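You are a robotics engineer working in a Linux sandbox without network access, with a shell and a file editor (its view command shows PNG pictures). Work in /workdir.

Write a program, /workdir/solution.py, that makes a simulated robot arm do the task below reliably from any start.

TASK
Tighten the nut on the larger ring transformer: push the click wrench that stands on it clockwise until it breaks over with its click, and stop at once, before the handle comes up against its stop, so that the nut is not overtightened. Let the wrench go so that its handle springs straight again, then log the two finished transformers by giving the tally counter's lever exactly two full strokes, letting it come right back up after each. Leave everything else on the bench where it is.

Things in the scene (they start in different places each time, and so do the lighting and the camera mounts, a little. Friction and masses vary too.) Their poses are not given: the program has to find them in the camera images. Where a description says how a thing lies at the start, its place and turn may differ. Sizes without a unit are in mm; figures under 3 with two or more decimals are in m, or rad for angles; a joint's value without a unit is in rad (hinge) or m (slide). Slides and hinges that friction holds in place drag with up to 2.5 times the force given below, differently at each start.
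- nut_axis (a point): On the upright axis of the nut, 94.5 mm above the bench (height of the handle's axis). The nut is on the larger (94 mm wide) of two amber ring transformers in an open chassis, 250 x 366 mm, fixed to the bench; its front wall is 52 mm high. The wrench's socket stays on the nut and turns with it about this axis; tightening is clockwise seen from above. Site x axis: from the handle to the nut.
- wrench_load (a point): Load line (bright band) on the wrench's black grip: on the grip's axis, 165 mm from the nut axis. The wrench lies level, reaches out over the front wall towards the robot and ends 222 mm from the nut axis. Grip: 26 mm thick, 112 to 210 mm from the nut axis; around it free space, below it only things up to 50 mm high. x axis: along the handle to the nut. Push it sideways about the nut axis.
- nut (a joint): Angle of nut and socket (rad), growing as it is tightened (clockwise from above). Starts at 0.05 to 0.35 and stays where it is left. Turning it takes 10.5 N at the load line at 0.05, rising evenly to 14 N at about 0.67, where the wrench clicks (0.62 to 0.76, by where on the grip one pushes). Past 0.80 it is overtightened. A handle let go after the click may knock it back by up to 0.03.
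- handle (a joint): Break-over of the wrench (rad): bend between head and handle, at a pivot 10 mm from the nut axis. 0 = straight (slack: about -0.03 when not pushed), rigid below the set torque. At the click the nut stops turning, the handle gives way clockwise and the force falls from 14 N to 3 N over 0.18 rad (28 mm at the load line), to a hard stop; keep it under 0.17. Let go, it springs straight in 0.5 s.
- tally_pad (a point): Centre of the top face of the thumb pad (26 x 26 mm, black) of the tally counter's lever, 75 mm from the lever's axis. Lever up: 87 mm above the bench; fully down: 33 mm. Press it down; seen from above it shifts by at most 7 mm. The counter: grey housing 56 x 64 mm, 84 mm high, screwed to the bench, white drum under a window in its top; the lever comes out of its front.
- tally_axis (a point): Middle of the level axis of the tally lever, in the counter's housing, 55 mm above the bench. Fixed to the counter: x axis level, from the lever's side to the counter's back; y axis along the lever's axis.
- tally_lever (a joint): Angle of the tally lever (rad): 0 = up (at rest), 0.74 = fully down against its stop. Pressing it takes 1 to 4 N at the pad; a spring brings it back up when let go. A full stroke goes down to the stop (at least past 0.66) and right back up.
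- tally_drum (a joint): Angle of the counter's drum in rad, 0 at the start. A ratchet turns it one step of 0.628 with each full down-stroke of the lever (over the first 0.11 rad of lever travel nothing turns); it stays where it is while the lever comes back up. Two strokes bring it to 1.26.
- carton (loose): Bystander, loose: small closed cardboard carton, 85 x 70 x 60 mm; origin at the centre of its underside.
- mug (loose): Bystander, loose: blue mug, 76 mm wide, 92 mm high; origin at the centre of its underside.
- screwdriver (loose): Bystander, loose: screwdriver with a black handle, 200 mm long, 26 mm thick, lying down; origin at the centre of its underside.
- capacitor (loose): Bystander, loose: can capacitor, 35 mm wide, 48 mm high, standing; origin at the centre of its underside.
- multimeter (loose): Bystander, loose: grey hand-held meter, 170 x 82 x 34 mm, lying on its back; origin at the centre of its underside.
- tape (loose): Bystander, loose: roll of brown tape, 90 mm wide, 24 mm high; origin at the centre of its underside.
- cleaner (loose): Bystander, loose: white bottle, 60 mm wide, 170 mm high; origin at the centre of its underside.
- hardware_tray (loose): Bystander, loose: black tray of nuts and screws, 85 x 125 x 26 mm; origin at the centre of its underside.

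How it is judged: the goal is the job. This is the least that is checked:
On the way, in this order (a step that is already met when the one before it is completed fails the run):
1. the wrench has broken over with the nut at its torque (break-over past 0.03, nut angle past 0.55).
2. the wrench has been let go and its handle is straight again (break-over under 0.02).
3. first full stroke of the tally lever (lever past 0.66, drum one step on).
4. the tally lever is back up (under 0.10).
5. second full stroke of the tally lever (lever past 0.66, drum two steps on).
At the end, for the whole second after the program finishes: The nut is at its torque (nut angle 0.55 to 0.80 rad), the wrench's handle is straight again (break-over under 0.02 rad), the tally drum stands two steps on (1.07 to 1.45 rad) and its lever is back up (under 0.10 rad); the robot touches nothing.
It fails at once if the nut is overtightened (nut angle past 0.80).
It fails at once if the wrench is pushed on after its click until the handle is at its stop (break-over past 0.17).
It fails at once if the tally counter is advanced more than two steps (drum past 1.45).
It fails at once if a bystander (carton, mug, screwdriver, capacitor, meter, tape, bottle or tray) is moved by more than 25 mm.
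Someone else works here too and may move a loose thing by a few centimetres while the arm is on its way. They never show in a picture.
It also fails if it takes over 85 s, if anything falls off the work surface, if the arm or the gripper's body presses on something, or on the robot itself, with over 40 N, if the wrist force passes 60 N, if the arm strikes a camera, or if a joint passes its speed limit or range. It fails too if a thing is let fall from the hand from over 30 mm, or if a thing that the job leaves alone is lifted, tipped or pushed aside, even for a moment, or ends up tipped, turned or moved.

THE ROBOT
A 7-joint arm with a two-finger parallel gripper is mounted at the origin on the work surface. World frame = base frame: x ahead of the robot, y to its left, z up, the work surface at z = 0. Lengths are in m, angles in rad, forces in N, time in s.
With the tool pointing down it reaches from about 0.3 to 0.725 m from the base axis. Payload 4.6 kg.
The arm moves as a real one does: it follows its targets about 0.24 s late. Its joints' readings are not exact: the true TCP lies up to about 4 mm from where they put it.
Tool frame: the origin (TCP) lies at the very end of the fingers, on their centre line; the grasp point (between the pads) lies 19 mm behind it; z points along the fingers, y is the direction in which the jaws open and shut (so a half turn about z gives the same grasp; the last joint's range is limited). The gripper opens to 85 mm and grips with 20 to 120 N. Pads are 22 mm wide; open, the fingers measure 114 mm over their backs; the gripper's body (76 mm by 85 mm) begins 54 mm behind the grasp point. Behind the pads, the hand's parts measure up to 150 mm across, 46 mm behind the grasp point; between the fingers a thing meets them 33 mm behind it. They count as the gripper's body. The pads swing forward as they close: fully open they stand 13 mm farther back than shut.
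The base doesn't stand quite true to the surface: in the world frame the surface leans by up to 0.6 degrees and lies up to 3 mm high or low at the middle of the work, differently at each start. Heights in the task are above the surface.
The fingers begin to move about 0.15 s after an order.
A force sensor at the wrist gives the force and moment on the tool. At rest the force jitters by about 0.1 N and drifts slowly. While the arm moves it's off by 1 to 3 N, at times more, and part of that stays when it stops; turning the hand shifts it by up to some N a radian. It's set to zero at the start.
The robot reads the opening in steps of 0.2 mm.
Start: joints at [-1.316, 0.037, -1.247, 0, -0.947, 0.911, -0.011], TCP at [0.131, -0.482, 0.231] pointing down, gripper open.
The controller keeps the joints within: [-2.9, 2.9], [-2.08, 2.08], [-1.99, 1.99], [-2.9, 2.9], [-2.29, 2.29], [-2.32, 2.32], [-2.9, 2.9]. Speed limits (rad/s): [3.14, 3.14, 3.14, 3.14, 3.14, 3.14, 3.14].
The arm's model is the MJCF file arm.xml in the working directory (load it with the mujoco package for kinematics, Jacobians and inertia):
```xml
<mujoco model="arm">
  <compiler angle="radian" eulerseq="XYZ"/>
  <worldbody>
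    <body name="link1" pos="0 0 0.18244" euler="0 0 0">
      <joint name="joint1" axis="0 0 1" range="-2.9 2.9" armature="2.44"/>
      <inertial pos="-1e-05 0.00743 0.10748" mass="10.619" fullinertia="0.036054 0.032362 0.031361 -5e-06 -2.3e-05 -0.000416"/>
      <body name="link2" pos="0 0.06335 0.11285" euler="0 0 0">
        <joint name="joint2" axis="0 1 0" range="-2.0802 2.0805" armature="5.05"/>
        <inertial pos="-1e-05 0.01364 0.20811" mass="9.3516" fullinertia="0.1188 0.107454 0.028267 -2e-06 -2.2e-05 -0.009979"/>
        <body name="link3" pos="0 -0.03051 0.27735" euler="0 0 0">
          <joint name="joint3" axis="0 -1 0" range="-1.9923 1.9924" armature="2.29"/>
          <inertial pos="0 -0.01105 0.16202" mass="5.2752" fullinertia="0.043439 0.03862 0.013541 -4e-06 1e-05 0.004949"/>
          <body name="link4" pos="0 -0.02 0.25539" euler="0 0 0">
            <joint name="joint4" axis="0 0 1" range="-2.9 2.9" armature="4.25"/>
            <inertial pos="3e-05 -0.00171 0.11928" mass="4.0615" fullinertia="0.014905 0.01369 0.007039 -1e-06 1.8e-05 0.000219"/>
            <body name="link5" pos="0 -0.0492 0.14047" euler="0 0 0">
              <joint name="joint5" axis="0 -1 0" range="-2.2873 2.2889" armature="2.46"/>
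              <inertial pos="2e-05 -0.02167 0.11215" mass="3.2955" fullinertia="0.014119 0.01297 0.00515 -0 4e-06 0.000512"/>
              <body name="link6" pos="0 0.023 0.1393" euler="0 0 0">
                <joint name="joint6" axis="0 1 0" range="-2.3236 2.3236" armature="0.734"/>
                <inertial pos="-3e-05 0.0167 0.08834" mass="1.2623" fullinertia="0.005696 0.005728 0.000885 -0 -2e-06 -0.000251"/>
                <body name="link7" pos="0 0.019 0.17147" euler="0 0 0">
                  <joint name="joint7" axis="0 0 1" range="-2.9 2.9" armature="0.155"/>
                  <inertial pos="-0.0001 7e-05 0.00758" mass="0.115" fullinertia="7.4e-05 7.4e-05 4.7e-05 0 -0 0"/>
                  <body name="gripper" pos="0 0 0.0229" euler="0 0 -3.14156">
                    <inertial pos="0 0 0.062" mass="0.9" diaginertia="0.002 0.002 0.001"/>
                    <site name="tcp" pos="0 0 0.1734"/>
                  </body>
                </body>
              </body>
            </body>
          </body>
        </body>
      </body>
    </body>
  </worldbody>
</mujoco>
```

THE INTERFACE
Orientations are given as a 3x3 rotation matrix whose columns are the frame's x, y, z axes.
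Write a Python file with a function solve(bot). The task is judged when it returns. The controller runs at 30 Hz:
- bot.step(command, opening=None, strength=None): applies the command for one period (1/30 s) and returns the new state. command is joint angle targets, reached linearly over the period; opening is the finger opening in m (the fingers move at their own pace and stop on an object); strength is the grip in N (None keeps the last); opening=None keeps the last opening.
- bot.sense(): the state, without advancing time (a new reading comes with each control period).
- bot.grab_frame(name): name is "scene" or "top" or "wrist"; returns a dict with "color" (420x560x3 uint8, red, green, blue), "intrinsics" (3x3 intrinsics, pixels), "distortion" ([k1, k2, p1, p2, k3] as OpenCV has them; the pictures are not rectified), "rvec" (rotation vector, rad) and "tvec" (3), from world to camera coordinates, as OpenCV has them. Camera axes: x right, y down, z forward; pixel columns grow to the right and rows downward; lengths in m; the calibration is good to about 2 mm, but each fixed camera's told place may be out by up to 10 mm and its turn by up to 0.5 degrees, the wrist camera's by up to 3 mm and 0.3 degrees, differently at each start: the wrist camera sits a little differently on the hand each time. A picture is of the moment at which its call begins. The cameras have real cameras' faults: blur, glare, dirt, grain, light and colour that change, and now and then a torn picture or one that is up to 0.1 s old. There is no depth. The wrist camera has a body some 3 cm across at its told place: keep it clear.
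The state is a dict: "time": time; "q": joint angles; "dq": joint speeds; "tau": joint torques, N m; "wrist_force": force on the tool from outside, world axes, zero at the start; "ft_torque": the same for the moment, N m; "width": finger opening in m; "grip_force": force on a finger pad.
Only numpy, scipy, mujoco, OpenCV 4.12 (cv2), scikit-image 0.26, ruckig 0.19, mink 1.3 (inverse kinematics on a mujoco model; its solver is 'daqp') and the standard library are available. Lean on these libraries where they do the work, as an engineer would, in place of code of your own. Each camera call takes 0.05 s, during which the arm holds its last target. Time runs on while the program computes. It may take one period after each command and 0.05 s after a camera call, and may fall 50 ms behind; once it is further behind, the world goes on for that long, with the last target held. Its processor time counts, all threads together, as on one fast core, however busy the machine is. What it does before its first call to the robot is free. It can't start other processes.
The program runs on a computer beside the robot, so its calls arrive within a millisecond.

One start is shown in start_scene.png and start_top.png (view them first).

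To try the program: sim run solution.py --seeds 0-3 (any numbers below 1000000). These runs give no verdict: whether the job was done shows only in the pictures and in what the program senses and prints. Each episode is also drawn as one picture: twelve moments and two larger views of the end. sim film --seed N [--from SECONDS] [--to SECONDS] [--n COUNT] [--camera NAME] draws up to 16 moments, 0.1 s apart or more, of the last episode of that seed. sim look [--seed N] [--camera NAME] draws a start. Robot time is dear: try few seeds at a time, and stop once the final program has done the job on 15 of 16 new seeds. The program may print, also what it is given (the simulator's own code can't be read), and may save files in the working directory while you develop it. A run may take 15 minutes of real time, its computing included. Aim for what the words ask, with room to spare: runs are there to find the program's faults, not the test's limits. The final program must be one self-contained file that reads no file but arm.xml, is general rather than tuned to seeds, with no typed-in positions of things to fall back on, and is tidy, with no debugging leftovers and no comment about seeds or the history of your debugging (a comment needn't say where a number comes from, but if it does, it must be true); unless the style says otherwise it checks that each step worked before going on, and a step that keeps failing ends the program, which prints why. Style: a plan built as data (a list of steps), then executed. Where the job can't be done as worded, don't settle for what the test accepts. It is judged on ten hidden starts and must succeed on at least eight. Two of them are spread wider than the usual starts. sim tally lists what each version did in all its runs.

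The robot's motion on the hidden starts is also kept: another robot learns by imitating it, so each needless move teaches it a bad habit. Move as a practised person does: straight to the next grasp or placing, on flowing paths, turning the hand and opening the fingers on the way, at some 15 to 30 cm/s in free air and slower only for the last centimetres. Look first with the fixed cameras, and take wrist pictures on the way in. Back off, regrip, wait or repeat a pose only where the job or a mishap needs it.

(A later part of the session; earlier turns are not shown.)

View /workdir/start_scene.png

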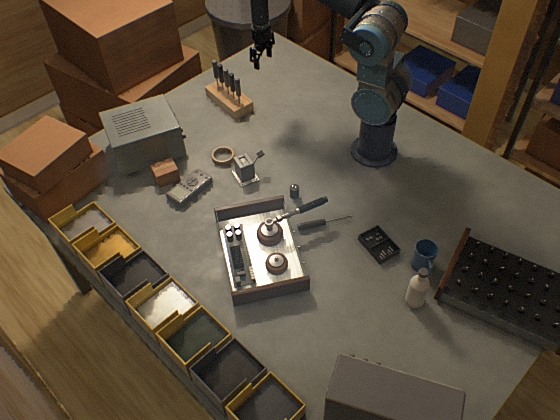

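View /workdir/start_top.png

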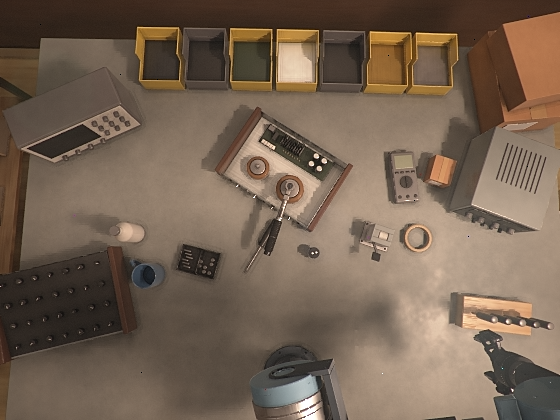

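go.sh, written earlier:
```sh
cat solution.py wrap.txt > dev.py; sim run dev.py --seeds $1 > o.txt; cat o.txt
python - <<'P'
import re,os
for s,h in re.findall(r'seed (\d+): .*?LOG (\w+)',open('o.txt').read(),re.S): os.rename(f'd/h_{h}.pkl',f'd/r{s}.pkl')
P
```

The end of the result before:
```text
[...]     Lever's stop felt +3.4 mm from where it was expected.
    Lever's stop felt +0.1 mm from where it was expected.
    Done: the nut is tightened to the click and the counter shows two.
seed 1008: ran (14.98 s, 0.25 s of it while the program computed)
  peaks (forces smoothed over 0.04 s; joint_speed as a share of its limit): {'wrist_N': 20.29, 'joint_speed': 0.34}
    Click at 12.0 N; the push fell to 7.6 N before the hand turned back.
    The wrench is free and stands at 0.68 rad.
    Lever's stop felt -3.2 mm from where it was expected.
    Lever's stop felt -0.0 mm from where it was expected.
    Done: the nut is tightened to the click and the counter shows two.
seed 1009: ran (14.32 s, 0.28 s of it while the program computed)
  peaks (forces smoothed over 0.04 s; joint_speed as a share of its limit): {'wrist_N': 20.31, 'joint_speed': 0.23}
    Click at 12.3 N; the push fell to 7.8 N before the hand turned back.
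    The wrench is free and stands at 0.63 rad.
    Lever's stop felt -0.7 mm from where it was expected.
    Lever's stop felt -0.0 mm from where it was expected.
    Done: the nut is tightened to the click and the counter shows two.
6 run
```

```bash
cd /workdir; sim run solution.py --seeds 1010-1015 | grep -v -e drawn -e printed; python - <<'E'
import cv2,glob,numpy as np
T=[];W=[]
for s in range(1000,1016):
    im=cv2.imread(glob.glob(f'pics/film_*_{s}.png')[0]); a=im[:225,:300]; b=im[450:675,900:1200]
    g=lambda x: cv2.cvtColor(x,cv2.COLOR_BGR2GRAY)
    o=np.dstack([g(b),g(b),g(a)])[45:190,45:255]
    T.append(cv2.resize(o,None,fx=2,fy=2,interpolation=cv2.INTER_CUBIC)); W.append(cv2.resize(im[675:],None,fx=.4,fy=.4,interpolation=cv2.INTER_AREA))
for n,X in (('z',T),('z2',W)): cv2.imwrite(f'pics/{n}.png',np.vstack([np.hstack(X[i*4:i*4+4]) for i in range(4)]))
E
```

View /workdir/pics/z.png

View /workdir/pics/z2.png

```text
seed 1010: ran (14.97 s, 0.29 s of it while the program computed)
  peaks (forces smoothed over 0.04 s; joint_speed as a share of its limit): {'wrist_N': 19.55, 'joint_speed': 0.31}
    Click at 12.6 N; the push fell to 7.9 N before the hand turned back.
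    The wrench is free and stands at 0.67 rad.
    Lever's stop felt +4.8 mm from where it was expected.
    Lever's stop felt -0.0 mm from where it was expected.
    Done: the nut is tightened to the click and the counter shows two.
seed 1011: ran (16.19 s, 0.28 s of it while the program computed)
  peaks (forces smoothed over 0.04 s; joint_speed as a share of its limit): {'wrist_N': 17.84, 'joint_speed': 0.34}
    Click at 12.6 N; the push fell to 7.7 N before the hand turned back.
    The wrench is free and stands at 0.64 rad.
    Lever's stop felt +0.9 mm from where it was expected.
    Lever's stop felt +0.0 mm from where it was expected.
    Done: the nut is tightened to the click and the counter shows two.
seed 1012: ran (15.4 s, 0.28 s of it while the program computed)
  peaks (forces smoothed over 0.04 s; joint_speed as a share of its limit): {'wrist_N': 21.23, 'joint_speed': 0.38}
    Click at 12.3 N; the push fell to 7.4 N before the hand turned back.
    The wrench is free and stands at 0.63 rad.
    Lever's stop felt -0.8 mm from where it was expected.
    Lever's stop felt -0.2 mm from where it was expected.
    Done: the nut is tightened to the click and the counter shows two.
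seed 1013: ran (15.47 s, 0.29 s of it while the program computed)
  peaks (forces smoothed over 0.04 s; joint_speed as a share of its limit): {'wrist_N': 20.18, 'joint_speed': 0.28}
    Click at 12.5 N; the push fell to 7.6 N before the hand turned back.
    The wrench is free and stands at 0.66 rad.
    Lever's stop felt +0.2 mm from where it was expected.
    Lever's stop felt -0.1 mm from where it was expected.
    Done: the nut is tightened to the click and the counter shows two.
seed 1014: ran (15.3 s, 0.23 s of it while the program computed)
  peaks (forces smoothed over 0.04 s; joint_speed as a share of its limit): {'wrist_N': 19.48, 'joint_speed': 0.22}
    Click at 12.9 N; the push fell to 8.3 N before the hand turned back.
    The wrench is free and stands at 0.69 rad.
    Lever's stop felt -2.4 mm from where it was expected.
    Lever's stop felt -0.0 mm from where it was expected.
    Done: the nut is tightened to the click and the counter shows two.
seed 1015: ran (15.86 s, 0.26 s of it while the program computed)
  peaks (forces smoothed over 0.04 s; joint_speed as a share of its limit): {'wrist_N': 19.32, 'joint_speed': 0.21}
    Click at 12.3 N; the push fell to 7.4 N before the hand turned back.
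    The wrench is free and stands at 0.67 rad.
    Lever's stop felt +1.0 mm from where it was expected.
    Lever's stop felt -0.1 mm from where it was expected.
    Done: the nut is tightened to the click and the counter shows two.
6 run
```

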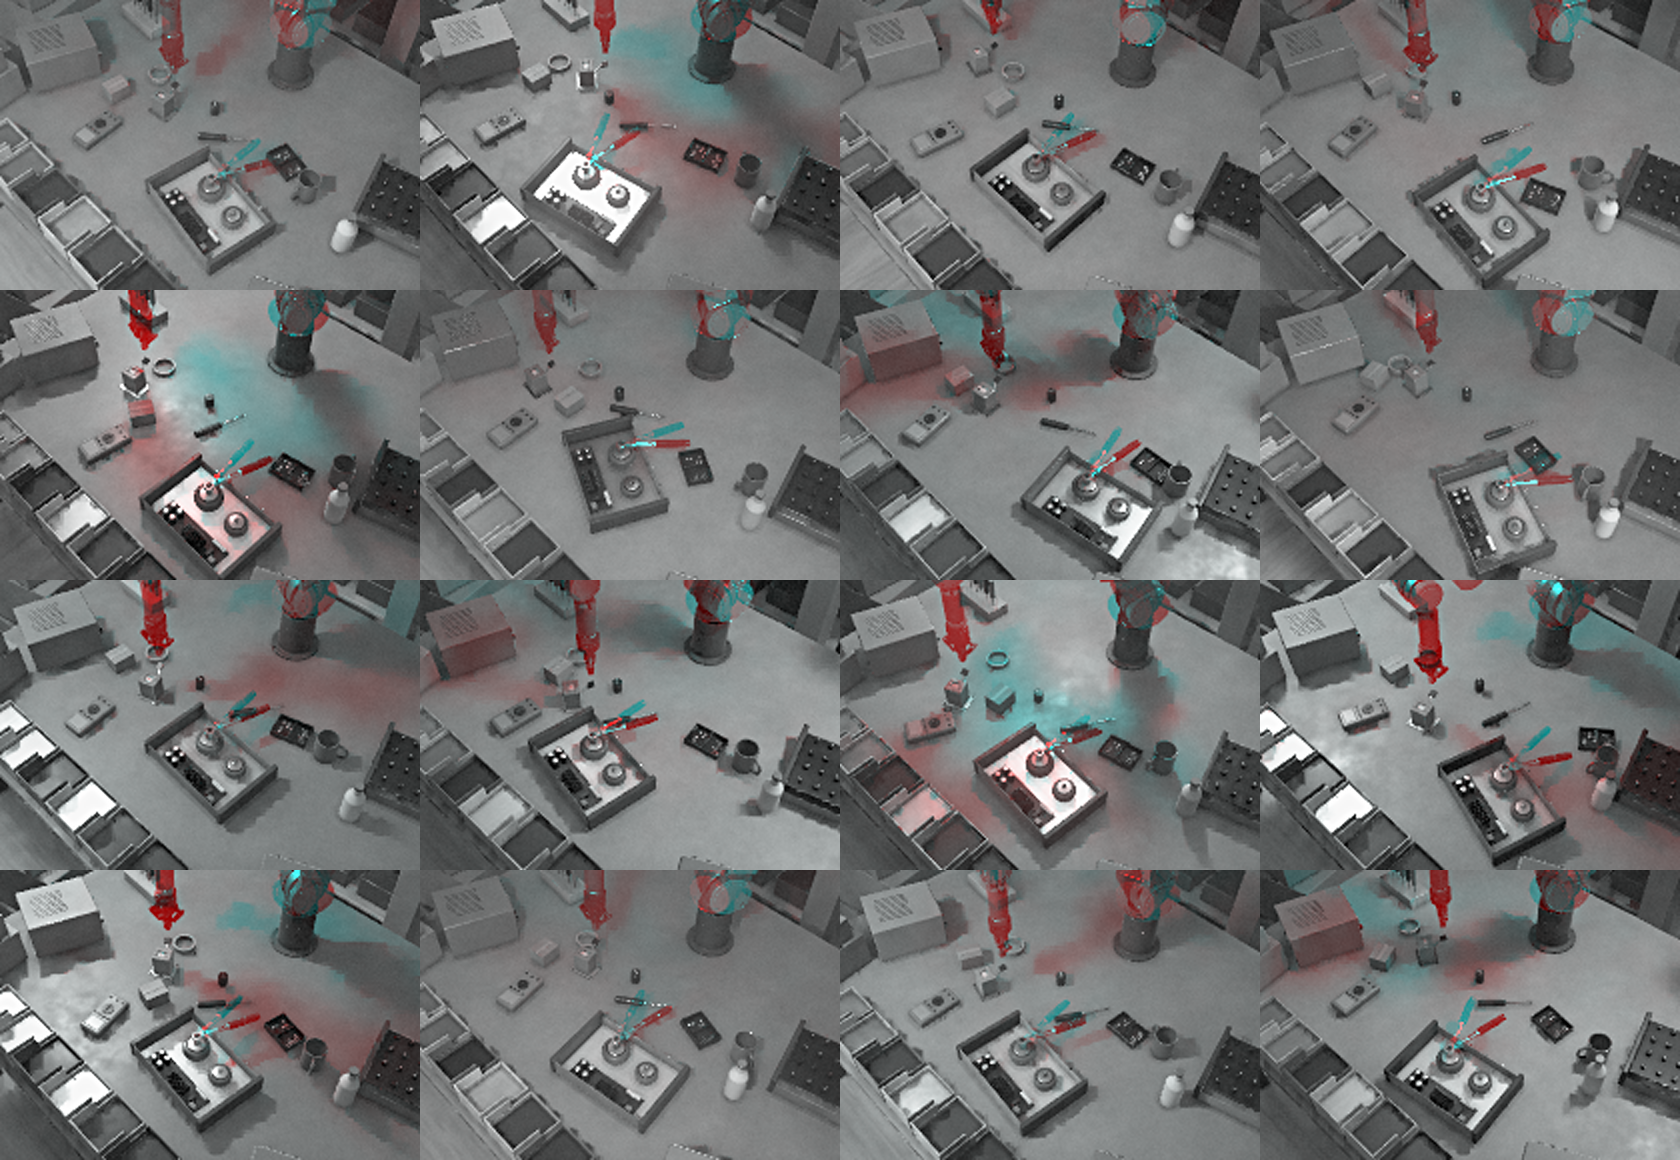

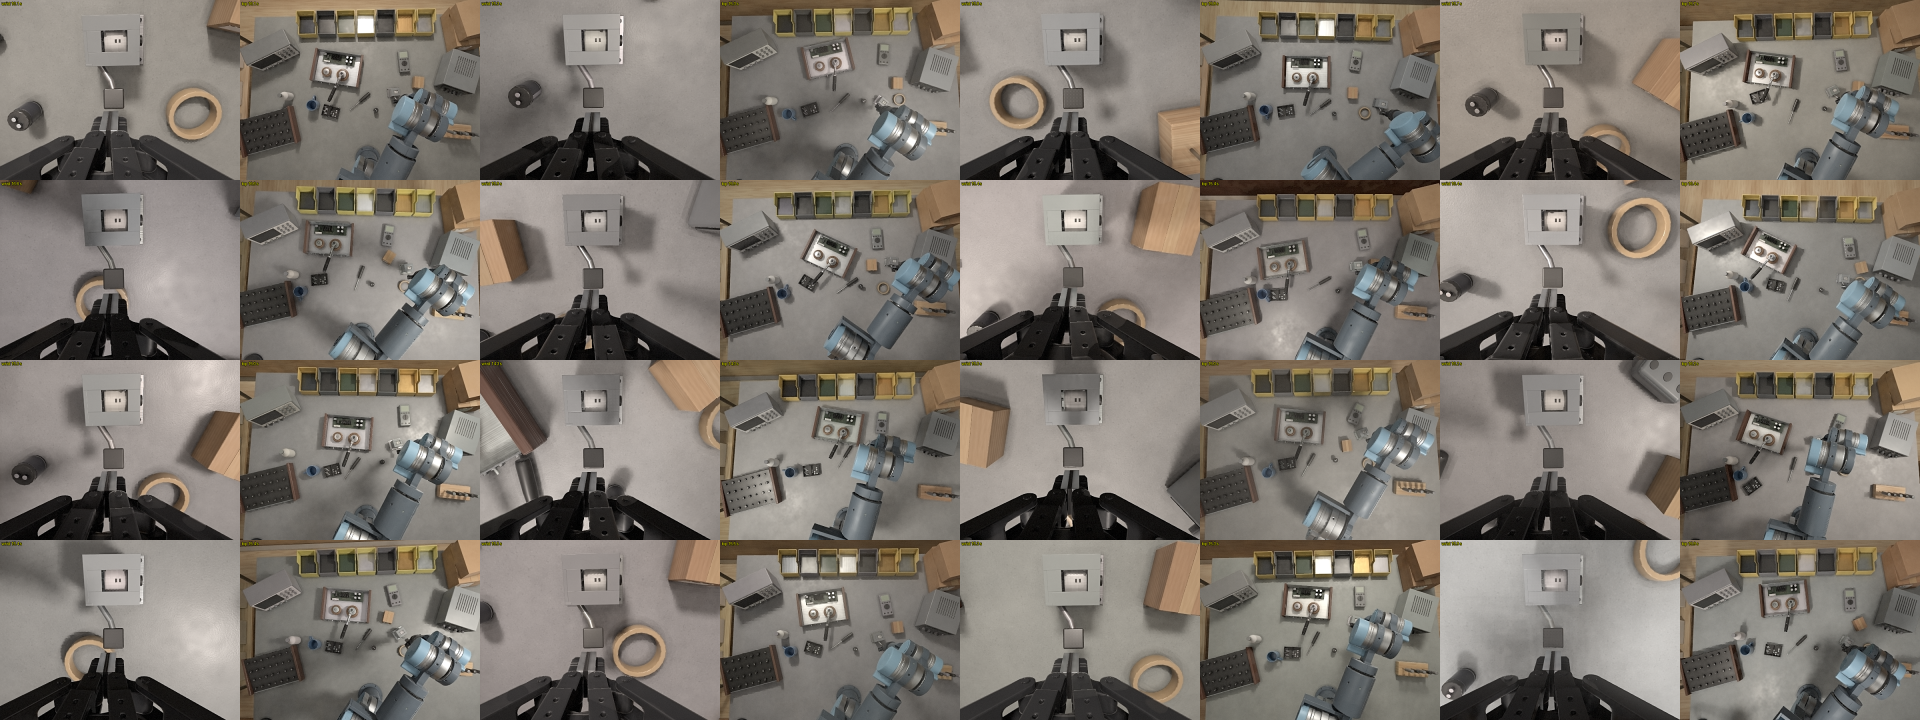

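```bash
cd /workdir; mkdir -p scratch; mv cap.py ex1.py vis.py lib0.py t?.py an.py st.py sh.py dev.py wrap.txt go.sh o.txt d scratch/; rm -rf __pycache__; grep -nE "DBG|seed|pickle|open\(" solution.py; ls; sim tally solution.py | tail -8
```

```text
arm.xml
pics
scratch
solution.py
start_scene.png
start_top.png
version 1, cap.py: 2 runs, on seeds 0-1; peak wrist force 0 N, highest fall 0 mm, largest shift of a thing to be left alone 0 mm
version 2, cap.py: 38 runs, on seeds 2-39; peak wrist force 0 N, highest fall 0 mm, largest shift of a thing to be left alone 0 mm
version 3, ex1.py: 2 runs, on seeds 4,14; peak wrist force 1 N, highest fall 0 mm, largest shift of a thing to be left alone 0 mm
version 4, dev.py: 1 runs, on seeds 14; peak wrist force 51 N, highest fall 0 mm, largest shift of a thing to be left alone 0 mm
version 5, dev.py: 2 runs, on seeds 3-4; peak wrist force 39 N, highest fall 0 mm, largest shift of a thing to be left alone 0 mm
version 6, dev.py: 4 runs, on seeds 4,7,11,38; peak wrist force 19 N, highest fall 0 mm, largest shift of a thing to be left alone 0 mm
version 7, dev.py: 4 runs, on seeds 19,23,38-39; peak wrist force 20 N, highest fall 0 mm, largest shift of a thing to be left alone 0 mm
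version 8, solution.py as it stands: 16 runs, on seeds 1000-1015; peak wrist force 22 N, highest fall 0 mm, largest shift of a thing to be left alone 0 mm
```

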